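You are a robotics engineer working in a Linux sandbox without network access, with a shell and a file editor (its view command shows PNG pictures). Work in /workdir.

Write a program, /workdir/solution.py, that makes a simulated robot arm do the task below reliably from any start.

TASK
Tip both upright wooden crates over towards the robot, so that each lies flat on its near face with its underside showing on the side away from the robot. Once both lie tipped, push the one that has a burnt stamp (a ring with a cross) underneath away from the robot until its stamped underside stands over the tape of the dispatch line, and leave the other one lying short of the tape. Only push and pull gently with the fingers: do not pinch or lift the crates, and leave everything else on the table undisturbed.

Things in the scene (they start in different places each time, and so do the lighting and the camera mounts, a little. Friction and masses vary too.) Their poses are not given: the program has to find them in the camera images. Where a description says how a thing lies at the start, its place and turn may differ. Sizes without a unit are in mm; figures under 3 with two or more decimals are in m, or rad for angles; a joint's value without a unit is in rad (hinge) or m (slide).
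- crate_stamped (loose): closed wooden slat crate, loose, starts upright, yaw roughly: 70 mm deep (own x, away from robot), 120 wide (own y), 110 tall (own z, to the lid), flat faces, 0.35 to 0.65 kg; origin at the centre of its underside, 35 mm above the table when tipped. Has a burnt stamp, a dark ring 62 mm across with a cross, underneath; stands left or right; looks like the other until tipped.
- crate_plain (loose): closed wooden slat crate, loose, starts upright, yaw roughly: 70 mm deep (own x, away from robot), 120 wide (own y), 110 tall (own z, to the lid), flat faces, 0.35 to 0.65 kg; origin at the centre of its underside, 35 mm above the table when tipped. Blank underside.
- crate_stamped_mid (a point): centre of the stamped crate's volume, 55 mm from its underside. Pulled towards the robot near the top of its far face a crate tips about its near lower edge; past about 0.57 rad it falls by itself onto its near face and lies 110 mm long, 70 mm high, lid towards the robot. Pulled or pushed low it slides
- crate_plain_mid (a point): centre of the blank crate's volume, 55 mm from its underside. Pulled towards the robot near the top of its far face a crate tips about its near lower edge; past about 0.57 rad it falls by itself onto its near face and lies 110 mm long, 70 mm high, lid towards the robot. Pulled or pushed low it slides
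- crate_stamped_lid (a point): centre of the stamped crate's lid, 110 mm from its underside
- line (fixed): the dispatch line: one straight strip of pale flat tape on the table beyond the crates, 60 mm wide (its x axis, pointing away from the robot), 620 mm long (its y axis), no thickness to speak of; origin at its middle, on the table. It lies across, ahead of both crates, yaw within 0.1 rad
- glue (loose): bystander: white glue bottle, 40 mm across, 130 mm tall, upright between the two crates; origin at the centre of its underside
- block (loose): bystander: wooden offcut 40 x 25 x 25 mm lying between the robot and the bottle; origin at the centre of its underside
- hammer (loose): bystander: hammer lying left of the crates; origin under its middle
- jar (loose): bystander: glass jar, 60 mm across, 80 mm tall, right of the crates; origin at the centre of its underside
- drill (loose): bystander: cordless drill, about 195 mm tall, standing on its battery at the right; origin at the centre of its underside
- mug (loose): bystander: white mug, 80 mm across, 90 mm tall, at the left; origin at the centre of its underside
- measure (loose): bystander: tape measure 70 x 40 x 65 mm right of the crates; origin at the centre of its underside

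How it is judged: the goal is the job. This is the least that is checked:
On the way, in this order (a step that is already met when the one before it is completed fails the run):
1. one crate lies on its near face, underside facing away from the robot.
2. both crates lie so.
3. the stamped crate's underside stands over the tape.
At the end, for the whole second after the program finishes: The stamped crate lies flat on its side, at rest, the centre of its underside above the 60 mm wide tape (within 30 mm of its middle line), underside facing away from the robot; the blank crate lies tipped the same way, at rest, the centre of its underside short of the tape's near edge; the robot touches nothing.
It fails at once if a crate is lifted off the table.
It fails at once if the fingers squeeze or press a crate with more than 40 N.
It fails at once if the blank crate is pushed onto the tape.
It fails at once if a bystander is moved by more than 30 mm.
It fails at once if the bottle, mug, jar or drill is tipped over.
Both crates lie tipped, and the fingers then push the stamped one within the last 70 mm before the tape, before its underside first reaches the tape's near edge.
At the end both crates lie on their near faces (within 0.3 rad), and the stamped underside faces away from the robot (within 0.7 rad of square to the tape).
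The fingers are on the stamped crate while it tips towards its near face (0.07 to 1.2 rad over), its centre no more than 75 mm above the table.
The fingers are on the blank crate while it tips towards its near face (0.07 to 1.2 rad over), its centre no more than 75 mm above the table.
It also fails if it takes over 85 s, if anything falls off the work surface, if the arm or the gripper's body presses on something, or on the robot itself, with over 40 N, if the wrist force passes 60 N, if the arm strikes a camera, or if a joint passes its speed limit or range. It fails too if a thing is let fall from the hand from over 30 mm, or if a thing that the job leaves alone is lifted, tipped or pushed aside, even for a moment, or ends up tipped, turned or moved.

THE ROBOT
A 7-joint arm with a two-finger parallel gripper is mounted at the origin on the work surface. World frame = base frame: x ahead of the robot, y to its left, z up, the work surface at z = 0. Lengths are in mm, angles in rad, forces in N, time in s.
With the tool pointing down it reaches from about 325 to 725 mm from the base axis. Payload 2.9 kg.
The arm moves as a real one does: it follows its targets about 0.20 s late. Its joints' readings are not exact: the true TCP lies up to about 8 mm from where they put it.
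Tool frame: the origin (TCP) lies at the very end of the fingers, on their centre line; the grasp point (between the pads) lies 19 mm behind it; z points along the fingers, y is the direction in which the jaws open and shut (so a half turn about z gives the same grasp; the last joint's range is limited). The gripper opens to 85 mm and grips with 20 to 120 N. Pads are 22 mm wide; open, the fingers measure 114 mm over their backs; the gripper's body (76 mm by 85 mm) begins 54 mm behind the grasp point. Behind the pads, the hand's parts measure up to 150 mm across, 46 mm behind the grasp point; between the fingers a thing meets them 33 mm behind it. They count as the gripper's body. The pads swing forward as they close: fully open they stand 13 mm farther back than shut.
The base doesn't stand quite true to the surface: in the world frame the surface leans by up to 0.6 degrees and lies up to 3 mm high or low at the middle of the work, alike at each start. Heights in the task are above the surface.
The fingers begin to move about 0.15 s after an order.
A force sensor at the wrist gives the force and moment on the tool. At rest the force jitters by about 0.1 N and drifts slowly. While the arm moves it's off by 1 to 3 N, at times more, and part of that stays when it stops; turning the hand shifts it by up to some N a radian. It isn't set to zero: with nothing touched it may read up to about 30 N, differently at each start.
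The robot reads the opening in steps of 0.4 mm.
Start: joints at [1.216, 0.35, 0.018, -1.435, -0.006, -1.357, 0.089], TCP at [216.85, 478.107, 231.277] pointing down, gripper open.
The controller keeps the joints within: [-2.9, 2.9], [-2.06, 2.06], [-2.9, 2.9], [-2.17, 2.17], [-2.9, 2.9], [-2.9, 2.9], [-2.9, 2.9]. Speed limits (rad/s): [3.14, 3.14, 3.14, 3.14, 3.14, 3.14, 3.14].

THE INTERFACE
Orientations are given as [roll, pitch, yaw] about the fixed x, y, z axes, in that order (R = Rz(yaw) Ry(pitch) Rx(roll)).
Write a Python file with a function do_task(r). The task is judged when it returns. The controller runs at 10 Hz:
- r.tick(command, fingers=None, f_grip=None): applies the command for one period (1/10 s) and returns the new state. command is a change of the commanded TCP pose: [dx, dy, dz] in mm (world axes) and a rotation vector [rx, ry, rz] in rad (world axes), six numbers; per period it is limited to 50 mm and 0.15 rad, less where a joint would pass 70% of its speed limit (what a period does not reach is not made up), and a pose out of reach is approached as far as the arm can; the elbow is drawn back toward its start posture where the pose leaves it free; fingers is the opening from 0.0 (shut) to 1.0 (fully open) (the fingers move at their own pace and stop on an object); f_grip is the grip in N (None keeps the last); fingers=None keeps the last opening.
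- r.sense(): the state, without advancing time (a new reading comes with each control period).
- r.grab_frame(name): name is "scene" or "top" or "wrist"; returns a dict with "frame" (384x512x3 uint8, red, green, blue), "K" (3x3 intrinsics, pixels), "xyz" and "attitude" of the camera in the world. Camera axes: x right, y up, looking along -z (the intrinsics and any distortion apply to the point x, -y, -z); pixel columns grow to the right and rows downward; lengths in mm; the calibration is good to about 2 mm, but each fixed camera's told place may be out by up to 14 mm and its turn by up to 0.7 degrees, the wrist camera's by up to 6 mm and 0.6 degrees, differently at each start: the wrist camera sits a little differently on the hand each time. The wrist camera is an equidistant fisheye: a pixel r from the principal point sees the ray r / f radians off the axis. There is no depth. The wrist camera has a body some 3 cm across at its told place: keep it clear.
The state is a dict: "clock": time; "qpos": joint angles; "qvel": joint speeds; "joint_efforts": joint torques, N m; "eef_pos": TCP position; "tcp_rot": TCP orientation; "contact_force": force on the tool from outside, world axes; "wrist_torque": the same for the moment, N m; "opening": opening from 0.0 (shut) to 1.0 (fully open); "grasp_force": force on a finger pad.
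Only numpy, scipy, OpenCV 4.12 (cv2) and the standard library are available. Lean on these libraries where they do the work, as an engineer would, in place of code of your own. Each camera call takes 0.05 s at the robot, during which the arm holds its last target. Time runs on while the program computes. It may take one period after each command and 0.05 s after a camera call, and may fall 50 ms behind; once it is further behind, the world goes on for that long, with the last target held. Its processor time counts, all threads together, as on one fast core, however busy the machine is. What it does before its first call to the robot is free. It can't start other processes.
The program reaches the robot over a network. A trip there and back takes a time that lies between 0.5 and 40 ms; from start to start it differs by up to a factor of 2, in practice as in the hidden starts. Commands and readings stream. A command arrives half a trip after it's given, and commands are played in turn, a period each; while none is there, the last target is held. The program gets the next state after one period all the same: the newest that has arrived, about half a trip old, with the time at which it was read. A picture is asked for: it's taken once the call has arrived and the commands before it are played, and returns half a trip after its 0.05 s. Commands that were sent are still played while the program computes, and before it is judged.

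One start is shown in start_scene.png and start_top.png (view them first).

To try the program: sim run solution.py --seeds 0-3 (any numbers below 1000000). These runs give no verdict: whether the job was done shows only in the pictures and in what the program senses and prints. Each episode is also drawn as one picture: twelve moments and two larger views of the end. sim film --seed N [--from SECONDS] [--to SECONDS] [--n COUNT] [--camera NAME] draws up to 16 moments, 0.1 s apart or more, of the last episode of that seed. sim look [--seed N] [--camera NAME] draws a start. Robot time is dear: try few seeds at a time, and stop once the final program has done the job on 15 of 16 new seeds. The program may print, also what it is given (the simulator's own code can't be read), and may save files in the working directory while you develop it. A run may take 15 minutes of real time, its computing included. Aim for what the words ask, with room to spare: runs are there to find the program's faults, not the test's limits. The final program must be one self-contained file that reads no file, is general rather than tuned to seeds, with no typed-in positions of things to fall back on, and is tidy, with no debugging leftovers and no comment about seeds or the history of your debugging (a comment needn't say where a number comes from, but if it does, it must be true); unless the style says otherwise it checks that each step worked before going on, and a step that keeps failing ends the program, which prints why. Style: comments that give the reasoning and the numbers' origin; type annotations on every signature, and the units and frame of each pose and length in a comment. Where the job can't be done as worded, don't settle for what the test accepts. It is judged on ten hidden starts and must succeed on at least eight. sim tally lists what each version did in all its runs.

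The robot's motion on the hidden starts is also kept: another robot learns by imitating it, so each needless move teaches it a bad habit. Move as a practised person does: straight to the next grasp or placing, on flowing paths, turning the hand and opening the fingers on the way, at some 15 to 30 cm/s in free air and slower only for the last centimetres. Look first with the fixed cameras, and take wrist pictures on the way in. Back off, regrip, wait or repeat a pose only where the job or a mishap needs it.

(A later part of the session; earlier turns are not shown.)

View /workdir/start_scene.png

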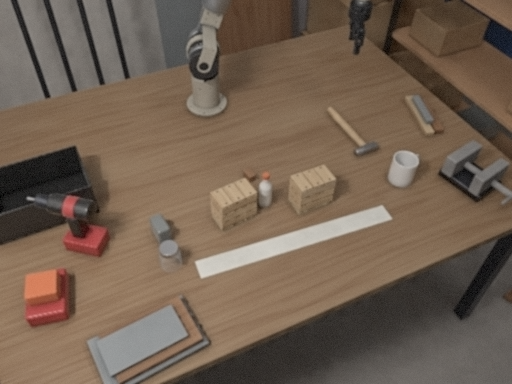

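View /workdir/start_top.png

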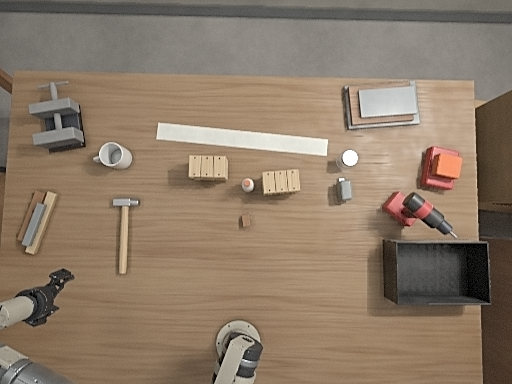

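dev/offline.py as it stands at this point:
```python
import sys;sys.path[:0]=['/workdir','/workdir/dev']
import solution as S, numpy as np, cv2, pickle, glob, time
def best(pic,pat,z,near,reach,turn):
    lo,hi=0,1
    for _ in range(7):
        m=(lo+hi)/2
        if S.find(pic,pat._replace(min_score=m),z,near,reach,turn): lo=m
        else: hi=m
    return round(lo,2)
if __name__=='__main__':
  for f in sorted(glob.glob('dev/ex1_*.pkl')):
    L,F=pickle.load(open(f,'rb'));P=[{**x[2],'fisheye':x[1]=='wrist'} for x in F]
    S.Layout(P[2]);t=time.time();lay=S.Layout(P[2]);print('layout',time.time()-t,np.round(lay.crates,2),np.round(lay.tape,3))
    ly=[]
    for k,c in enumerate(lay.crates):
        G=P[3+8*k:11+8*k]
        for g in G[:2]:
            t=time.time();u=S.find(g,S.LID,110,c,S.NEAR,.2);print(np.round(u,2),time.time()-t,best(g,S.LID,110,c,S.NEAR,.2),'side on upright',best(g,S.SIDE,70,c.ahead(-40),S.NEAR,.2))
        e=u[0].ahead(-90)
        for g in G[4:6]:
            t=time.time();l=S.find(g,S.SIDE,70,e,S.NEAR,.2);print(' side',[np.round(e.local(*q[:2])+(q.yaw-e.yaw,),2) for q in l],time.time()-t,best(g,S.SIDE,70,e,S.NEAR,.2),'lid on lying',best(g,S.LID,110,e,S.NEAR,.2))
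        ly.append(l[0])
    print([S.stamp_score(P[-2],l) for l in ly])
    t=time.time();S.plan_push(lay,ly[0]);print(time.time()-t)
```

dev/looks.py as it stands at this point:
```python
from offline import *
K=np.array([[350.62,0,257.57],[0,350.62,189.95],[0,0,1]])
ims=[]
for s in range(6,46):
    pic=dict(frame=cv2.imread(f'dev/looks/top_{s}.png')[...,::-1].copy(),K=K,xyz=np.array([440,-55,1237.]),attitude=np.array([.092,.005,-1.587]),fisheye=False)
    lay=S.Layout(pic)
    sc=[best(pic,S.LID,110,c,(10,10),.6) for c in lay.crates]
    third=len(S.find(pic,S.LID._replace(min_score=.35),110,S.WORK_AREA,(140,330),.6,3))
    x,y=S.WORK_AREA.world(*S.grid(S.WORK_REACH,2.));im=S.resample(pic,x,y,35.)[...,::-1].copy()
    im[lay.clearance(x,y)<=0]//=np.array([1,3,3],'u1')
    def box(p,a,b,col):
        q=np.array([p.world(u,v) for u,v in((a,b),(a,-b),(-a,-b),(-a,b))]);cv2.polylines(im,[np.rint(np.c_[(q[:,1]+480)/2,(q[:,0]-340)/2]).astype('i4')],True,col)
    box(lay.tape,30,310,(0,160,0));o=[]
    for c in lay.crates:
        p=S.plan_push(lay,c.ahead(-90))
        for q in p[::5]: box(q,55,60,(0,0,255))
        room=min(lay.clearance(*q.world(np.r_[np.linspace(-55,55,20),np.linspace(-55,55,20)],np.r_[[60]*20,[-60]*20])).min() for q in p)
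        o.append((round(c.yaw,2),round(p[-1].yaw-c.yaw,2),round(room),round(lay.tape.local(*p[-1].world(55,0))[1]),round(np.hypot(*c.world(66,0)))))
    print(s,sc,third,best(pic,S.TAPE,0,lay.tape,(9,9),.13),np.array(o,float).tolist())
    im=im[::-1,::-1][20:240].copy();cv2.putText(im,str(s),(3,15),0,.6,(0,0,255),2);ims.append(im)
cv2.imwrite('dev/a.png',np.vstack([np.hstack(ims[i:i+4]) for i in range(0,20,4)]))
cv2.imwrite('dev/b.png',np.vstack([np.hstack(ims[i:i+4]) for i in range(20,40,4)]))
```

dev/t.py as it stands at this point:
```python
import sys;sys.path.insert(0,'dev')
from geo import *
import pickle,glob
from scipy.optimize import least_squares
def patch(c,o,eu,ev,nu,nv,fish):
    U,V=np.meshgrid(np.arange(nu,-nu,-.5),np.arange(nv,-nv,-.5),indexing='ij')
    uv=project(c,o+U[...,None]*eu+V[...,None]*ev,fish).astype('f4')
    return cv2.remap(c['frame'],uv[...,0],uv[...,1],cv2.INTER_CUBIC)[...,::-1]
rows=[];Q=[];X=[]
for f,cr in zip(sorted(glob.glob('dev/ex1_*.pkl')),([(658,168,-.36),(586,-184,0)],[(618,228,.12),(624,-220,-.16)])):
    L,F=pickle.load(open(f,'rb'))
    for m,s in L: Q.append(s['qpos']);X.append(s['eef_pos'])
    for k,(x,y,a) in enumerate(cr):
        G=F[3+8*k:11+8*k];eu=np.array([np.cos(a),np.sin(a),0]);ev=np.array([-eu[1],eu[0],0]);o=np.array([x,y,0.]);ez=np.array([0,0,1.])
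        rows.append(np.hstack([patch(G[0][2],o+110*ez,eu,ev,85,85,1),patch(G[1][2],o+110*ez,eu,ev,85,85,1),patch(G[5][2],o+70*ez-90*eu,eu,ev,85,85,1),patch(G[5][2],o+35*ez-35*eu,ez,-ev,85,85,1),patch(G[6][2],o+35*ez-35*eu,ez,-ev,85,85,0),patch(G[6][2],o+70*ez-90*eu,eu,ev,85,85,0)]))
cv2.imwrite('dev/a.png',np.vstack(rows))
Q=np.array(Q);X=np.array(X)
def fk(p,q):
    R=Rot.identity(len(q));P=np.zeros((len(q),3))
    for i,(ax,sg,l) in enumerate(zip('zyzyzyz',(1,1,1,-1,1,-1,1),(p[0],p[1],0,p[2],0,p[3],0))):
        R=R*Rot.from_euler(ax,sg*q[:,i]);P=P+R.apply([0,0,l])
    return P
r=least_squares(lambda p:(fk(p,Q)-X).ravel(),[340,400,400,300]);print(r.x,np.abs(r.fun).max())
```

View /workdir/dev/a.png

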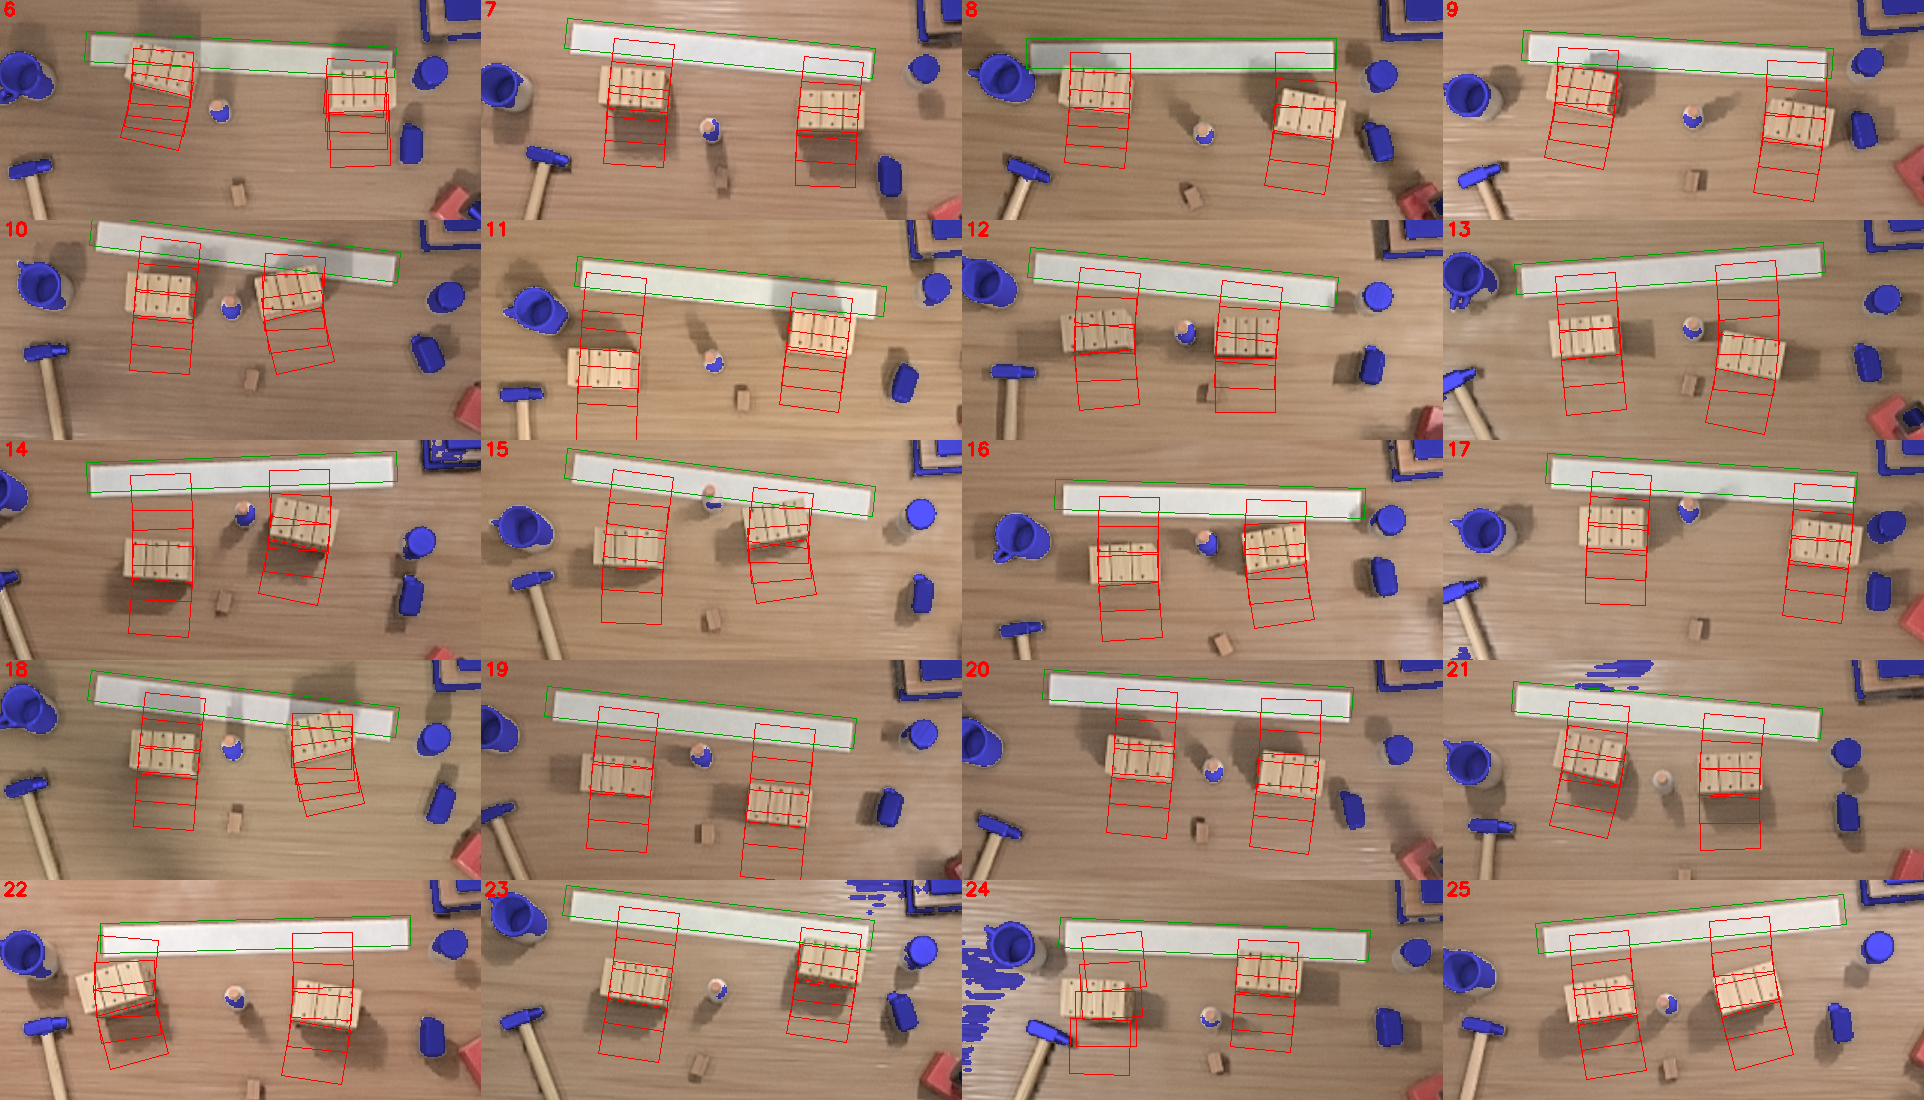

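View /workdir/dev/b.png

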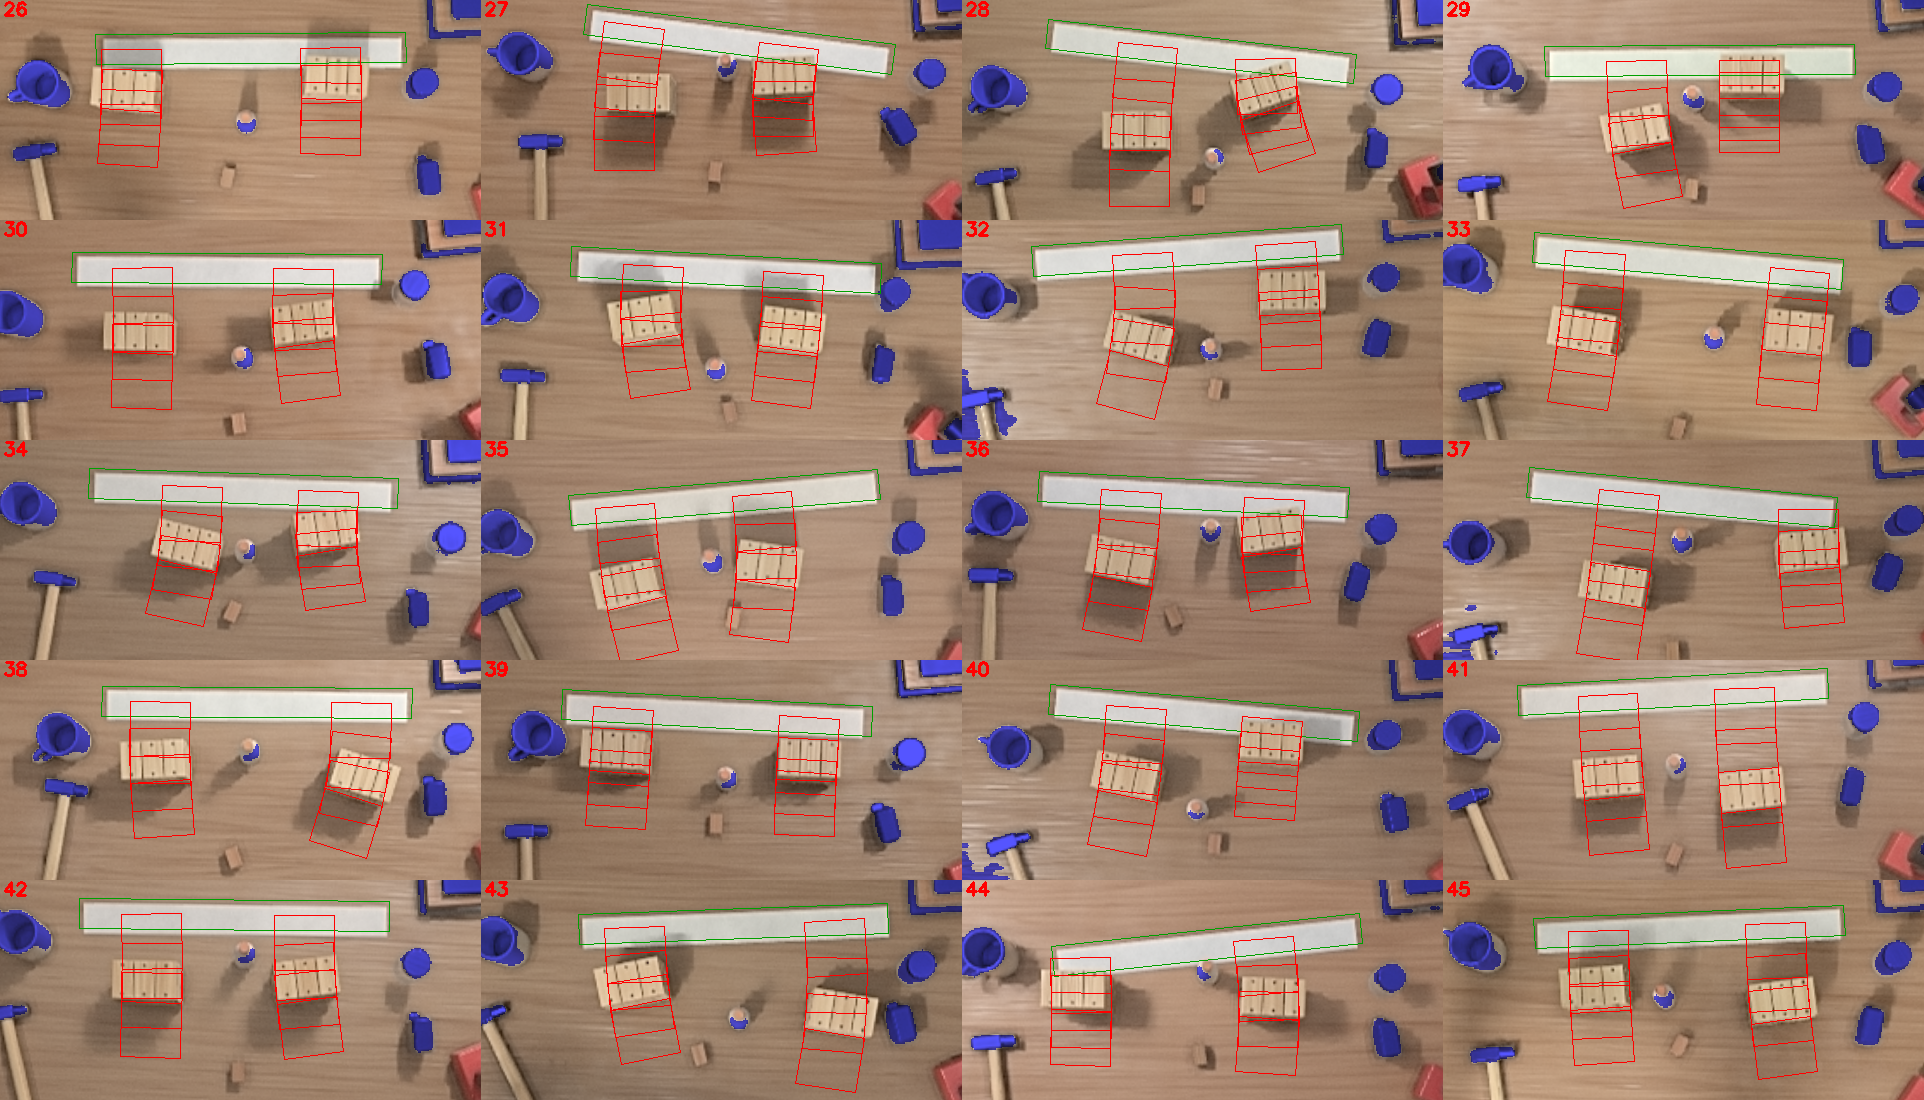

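```bash
cd /workdir; cat > dev/t2.py <<'E'
from offline import *
K=np.array([[350.62,0,257.57],[0,350.62,189.95],[0,0,1]])
A=[];B=[]
for s in range(6,46):
    pic=dict(frame=cv2.imread(f'dev/looks/top_{s}.png')[...,::-1].copy(),K=K,xyz=np.array([440,-55,1237.]),attitude=np.array([.092,.005,-1.587]),fisheye=False)
    x,y=S.Pose(550,0,np.pi).world(*S.grid((160,99),1.));im=S.resample(pic,x,y,25.)
    A.append(im[...,::-1].copy());cv2.putText(A[-1],str(s),(3,15),0,.6,(0,0,255),2)
    l=np.log(cv2.GaussianBlur(im.astype('f4'),(0,0),2)+5);a=l[...,0]-l[...,1];b=l[...,1]-l[...,2]
    a-=np.median(a);b-=np.median(b)
    B.append(np.clip(128+np.dstack([-b*700,0*a,a*1200]),0,255).astype('u1'))
for n,ims in(('a',A),('b',B)): cv2.imwrite(f'dev/{n}.png',np.vstack([np.hstack(ims[i:i+10]) for i in range(0,40,10)]))
E
python3 dev/t2.py
cat > dev/kin.py <<'E'
import pickle,glob,numpy as np
Q=[];X=[]
for f in sorted(glob.glob('dev/ex1_*.pkl')):
    L,F=pickle.load(open(f,'rb'))
    for m,s in L: Q.append(s['qpos']);X.append(s['eef_pos'])
Q=np.array(Q);X=np.array(X)
from scipy.spatial.transform import Rotation as Rot
R=Rot.identity(len(Q));cols=[]
for i,(ax,sg) in enumerate(zip('zyzyzyz',(1,1,1,-1,1,-1,1))):
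    R=R*Rot.from_euler(ax,sg*Q[:,i])
    if i in(0,2,4,6): cols+=[R.apply([0,0,1]).ravel()]
    if i in(0,2,3): cols+=[R.apply([1,0,0]).ravel()]
A=np.array(cols).T;p=np.linalg.lstsq(A,X.ravel(),rcond=None)[0];print(p,abs(A@p-X.ravel()).max())
print(Q[[0,50,100,130]].round(2),X[[0,50,100,130]].round())
E
python3 dev/kin.py
```

View /workdir/dev/a.png

View /workdir/dev/b.png

```text
[689.21710468 -47.59992309 420.52122799  -1.37383528 -30.35450785
 385.63142096 802.2177521 ] 59.96226534508807
[[ 1.22  0.35  0.02 -1.43 -0.   -1.36  0.09]
 [ 0.27  0.92  0.03 -0.88 -0.09 -1.27  0.67]
 [-0.26  0.46  0.01 -1.4   0.02 -1.18 -0.25]
 [-0.27  0.66  0.06 -1.32 -0.03 -1.07 -0.2 ]] [[ 212.  481.  231.]
 [ 728.  141.   86.]
 [ 563. -183.  186.]
 [ 622. -187.   99.]]
```

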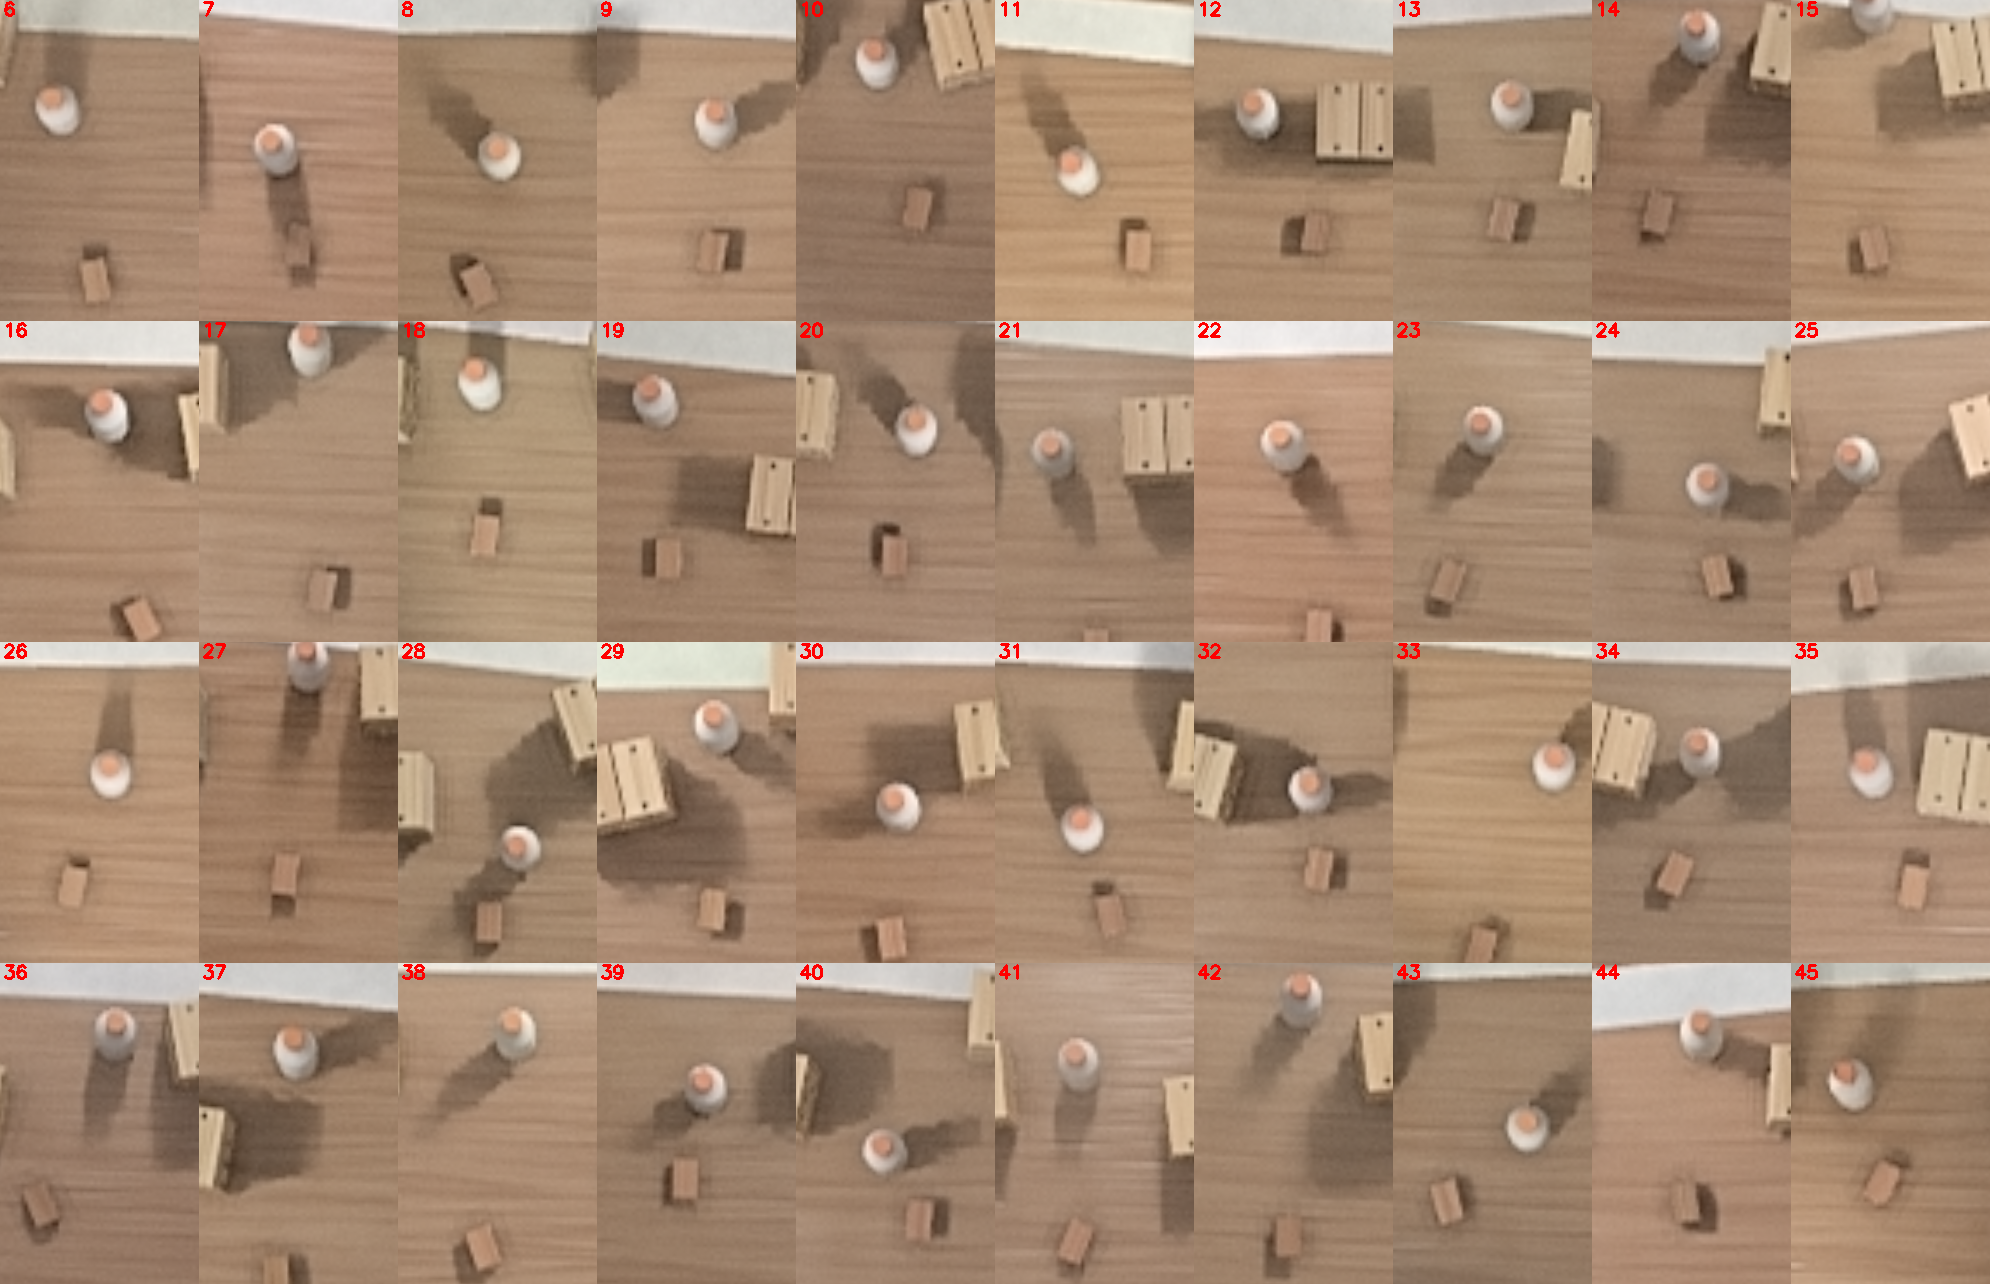

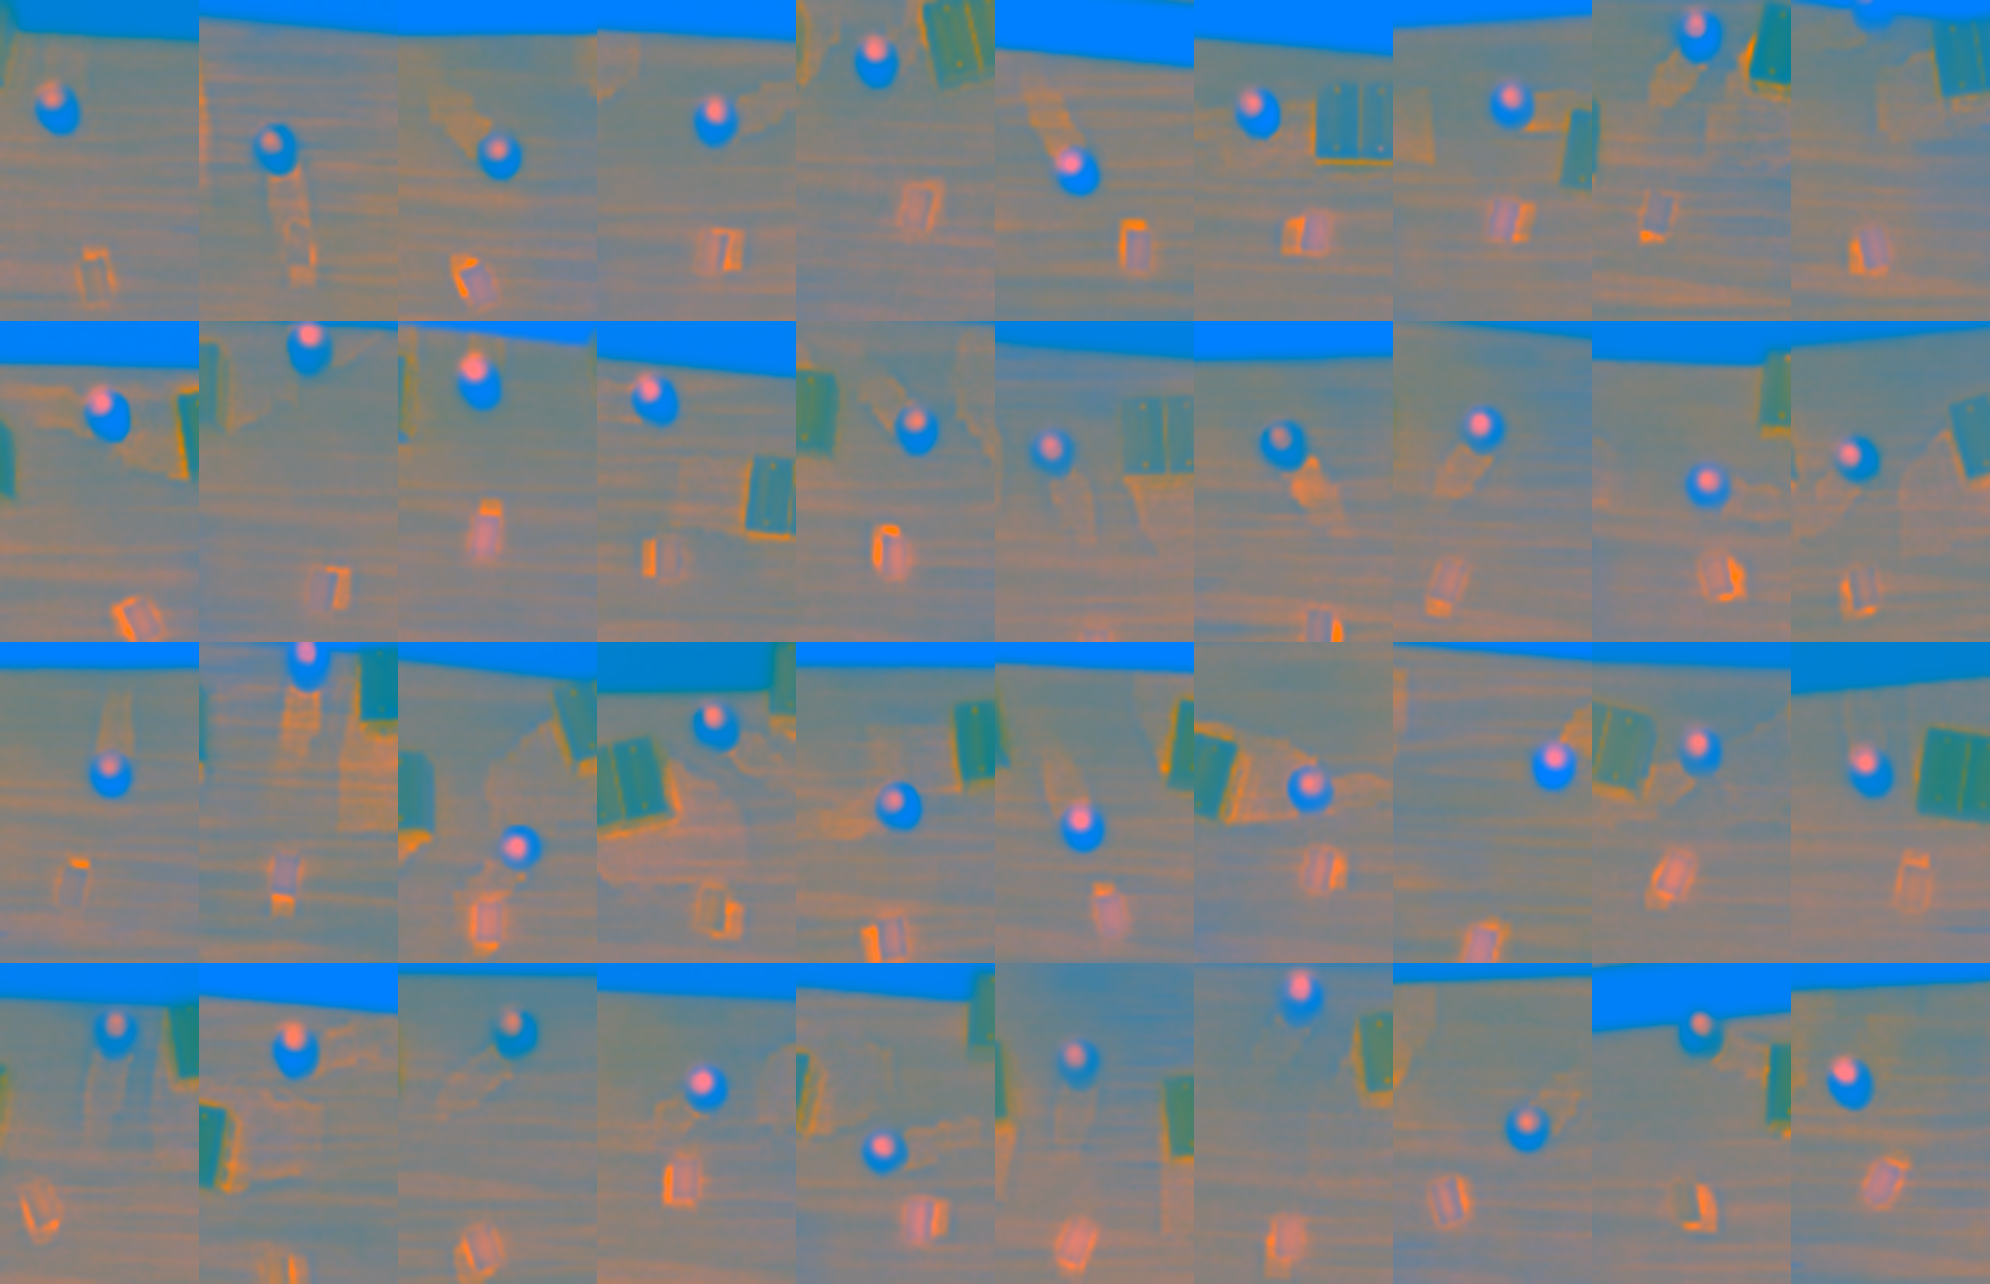

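```bash
cd /workdir; cat >> dev/kin.py <<'E'
import itertools
best=[]
for sg in itertools.product((1,-1),repeat=2):
  R=Rot.identity(len(Q));cols=[]
  for i,(ax,s) in enumerate(zip('zyzyzyz',(1,1,sg[0],-1,sg[1],-1,1))):
    R=R*Rot.from_euler(ax,s*Q[:,i])
    if i in(0,2,4,6): cols+=[R.apply([0,0,1]).ravel()]
    if i in(0,2,4): cols+=[R.apply([0,1,0]).ravel()]
    if i in(0,2,3): cols+=[R.apply([1,0,0]).ravel()]
  A=np.array(cols).T;p=np.linalg.lstsq(A,X.ravel(),rcond=None)[0];e=abs(A@p-X.ravel());print(sg,p.round(1),e.max(),np.median(e))
E
python3 dev/kin.py | tail -4
```

```text
(1, 1) [227.8  65.6  -0.  423.9 -57.    0.   -0.  385.3 -52.7 312.8] 1.1368683772161603e-12 4.547473508864641e-13
(1, -1) [ -70.8   78.5   -4.2  439.1 -230.9    3.5  -10.5  399.3  101.2   30.2] 19.2128551266575 3.519154057993177
(-1, 1) [-617.9 -225.1  302.9  427.8  -29.7 -114.9 -108.9  184.9  194.4 -311.9] 35.48018461402427 10.42827225918765
(-1, -1) [-797.7 -188.8  448.7  425.6  479.8 -171.3 -163.2   72.6 -336.2 -380. ] 49.06112124990457 13.401087729402278
```

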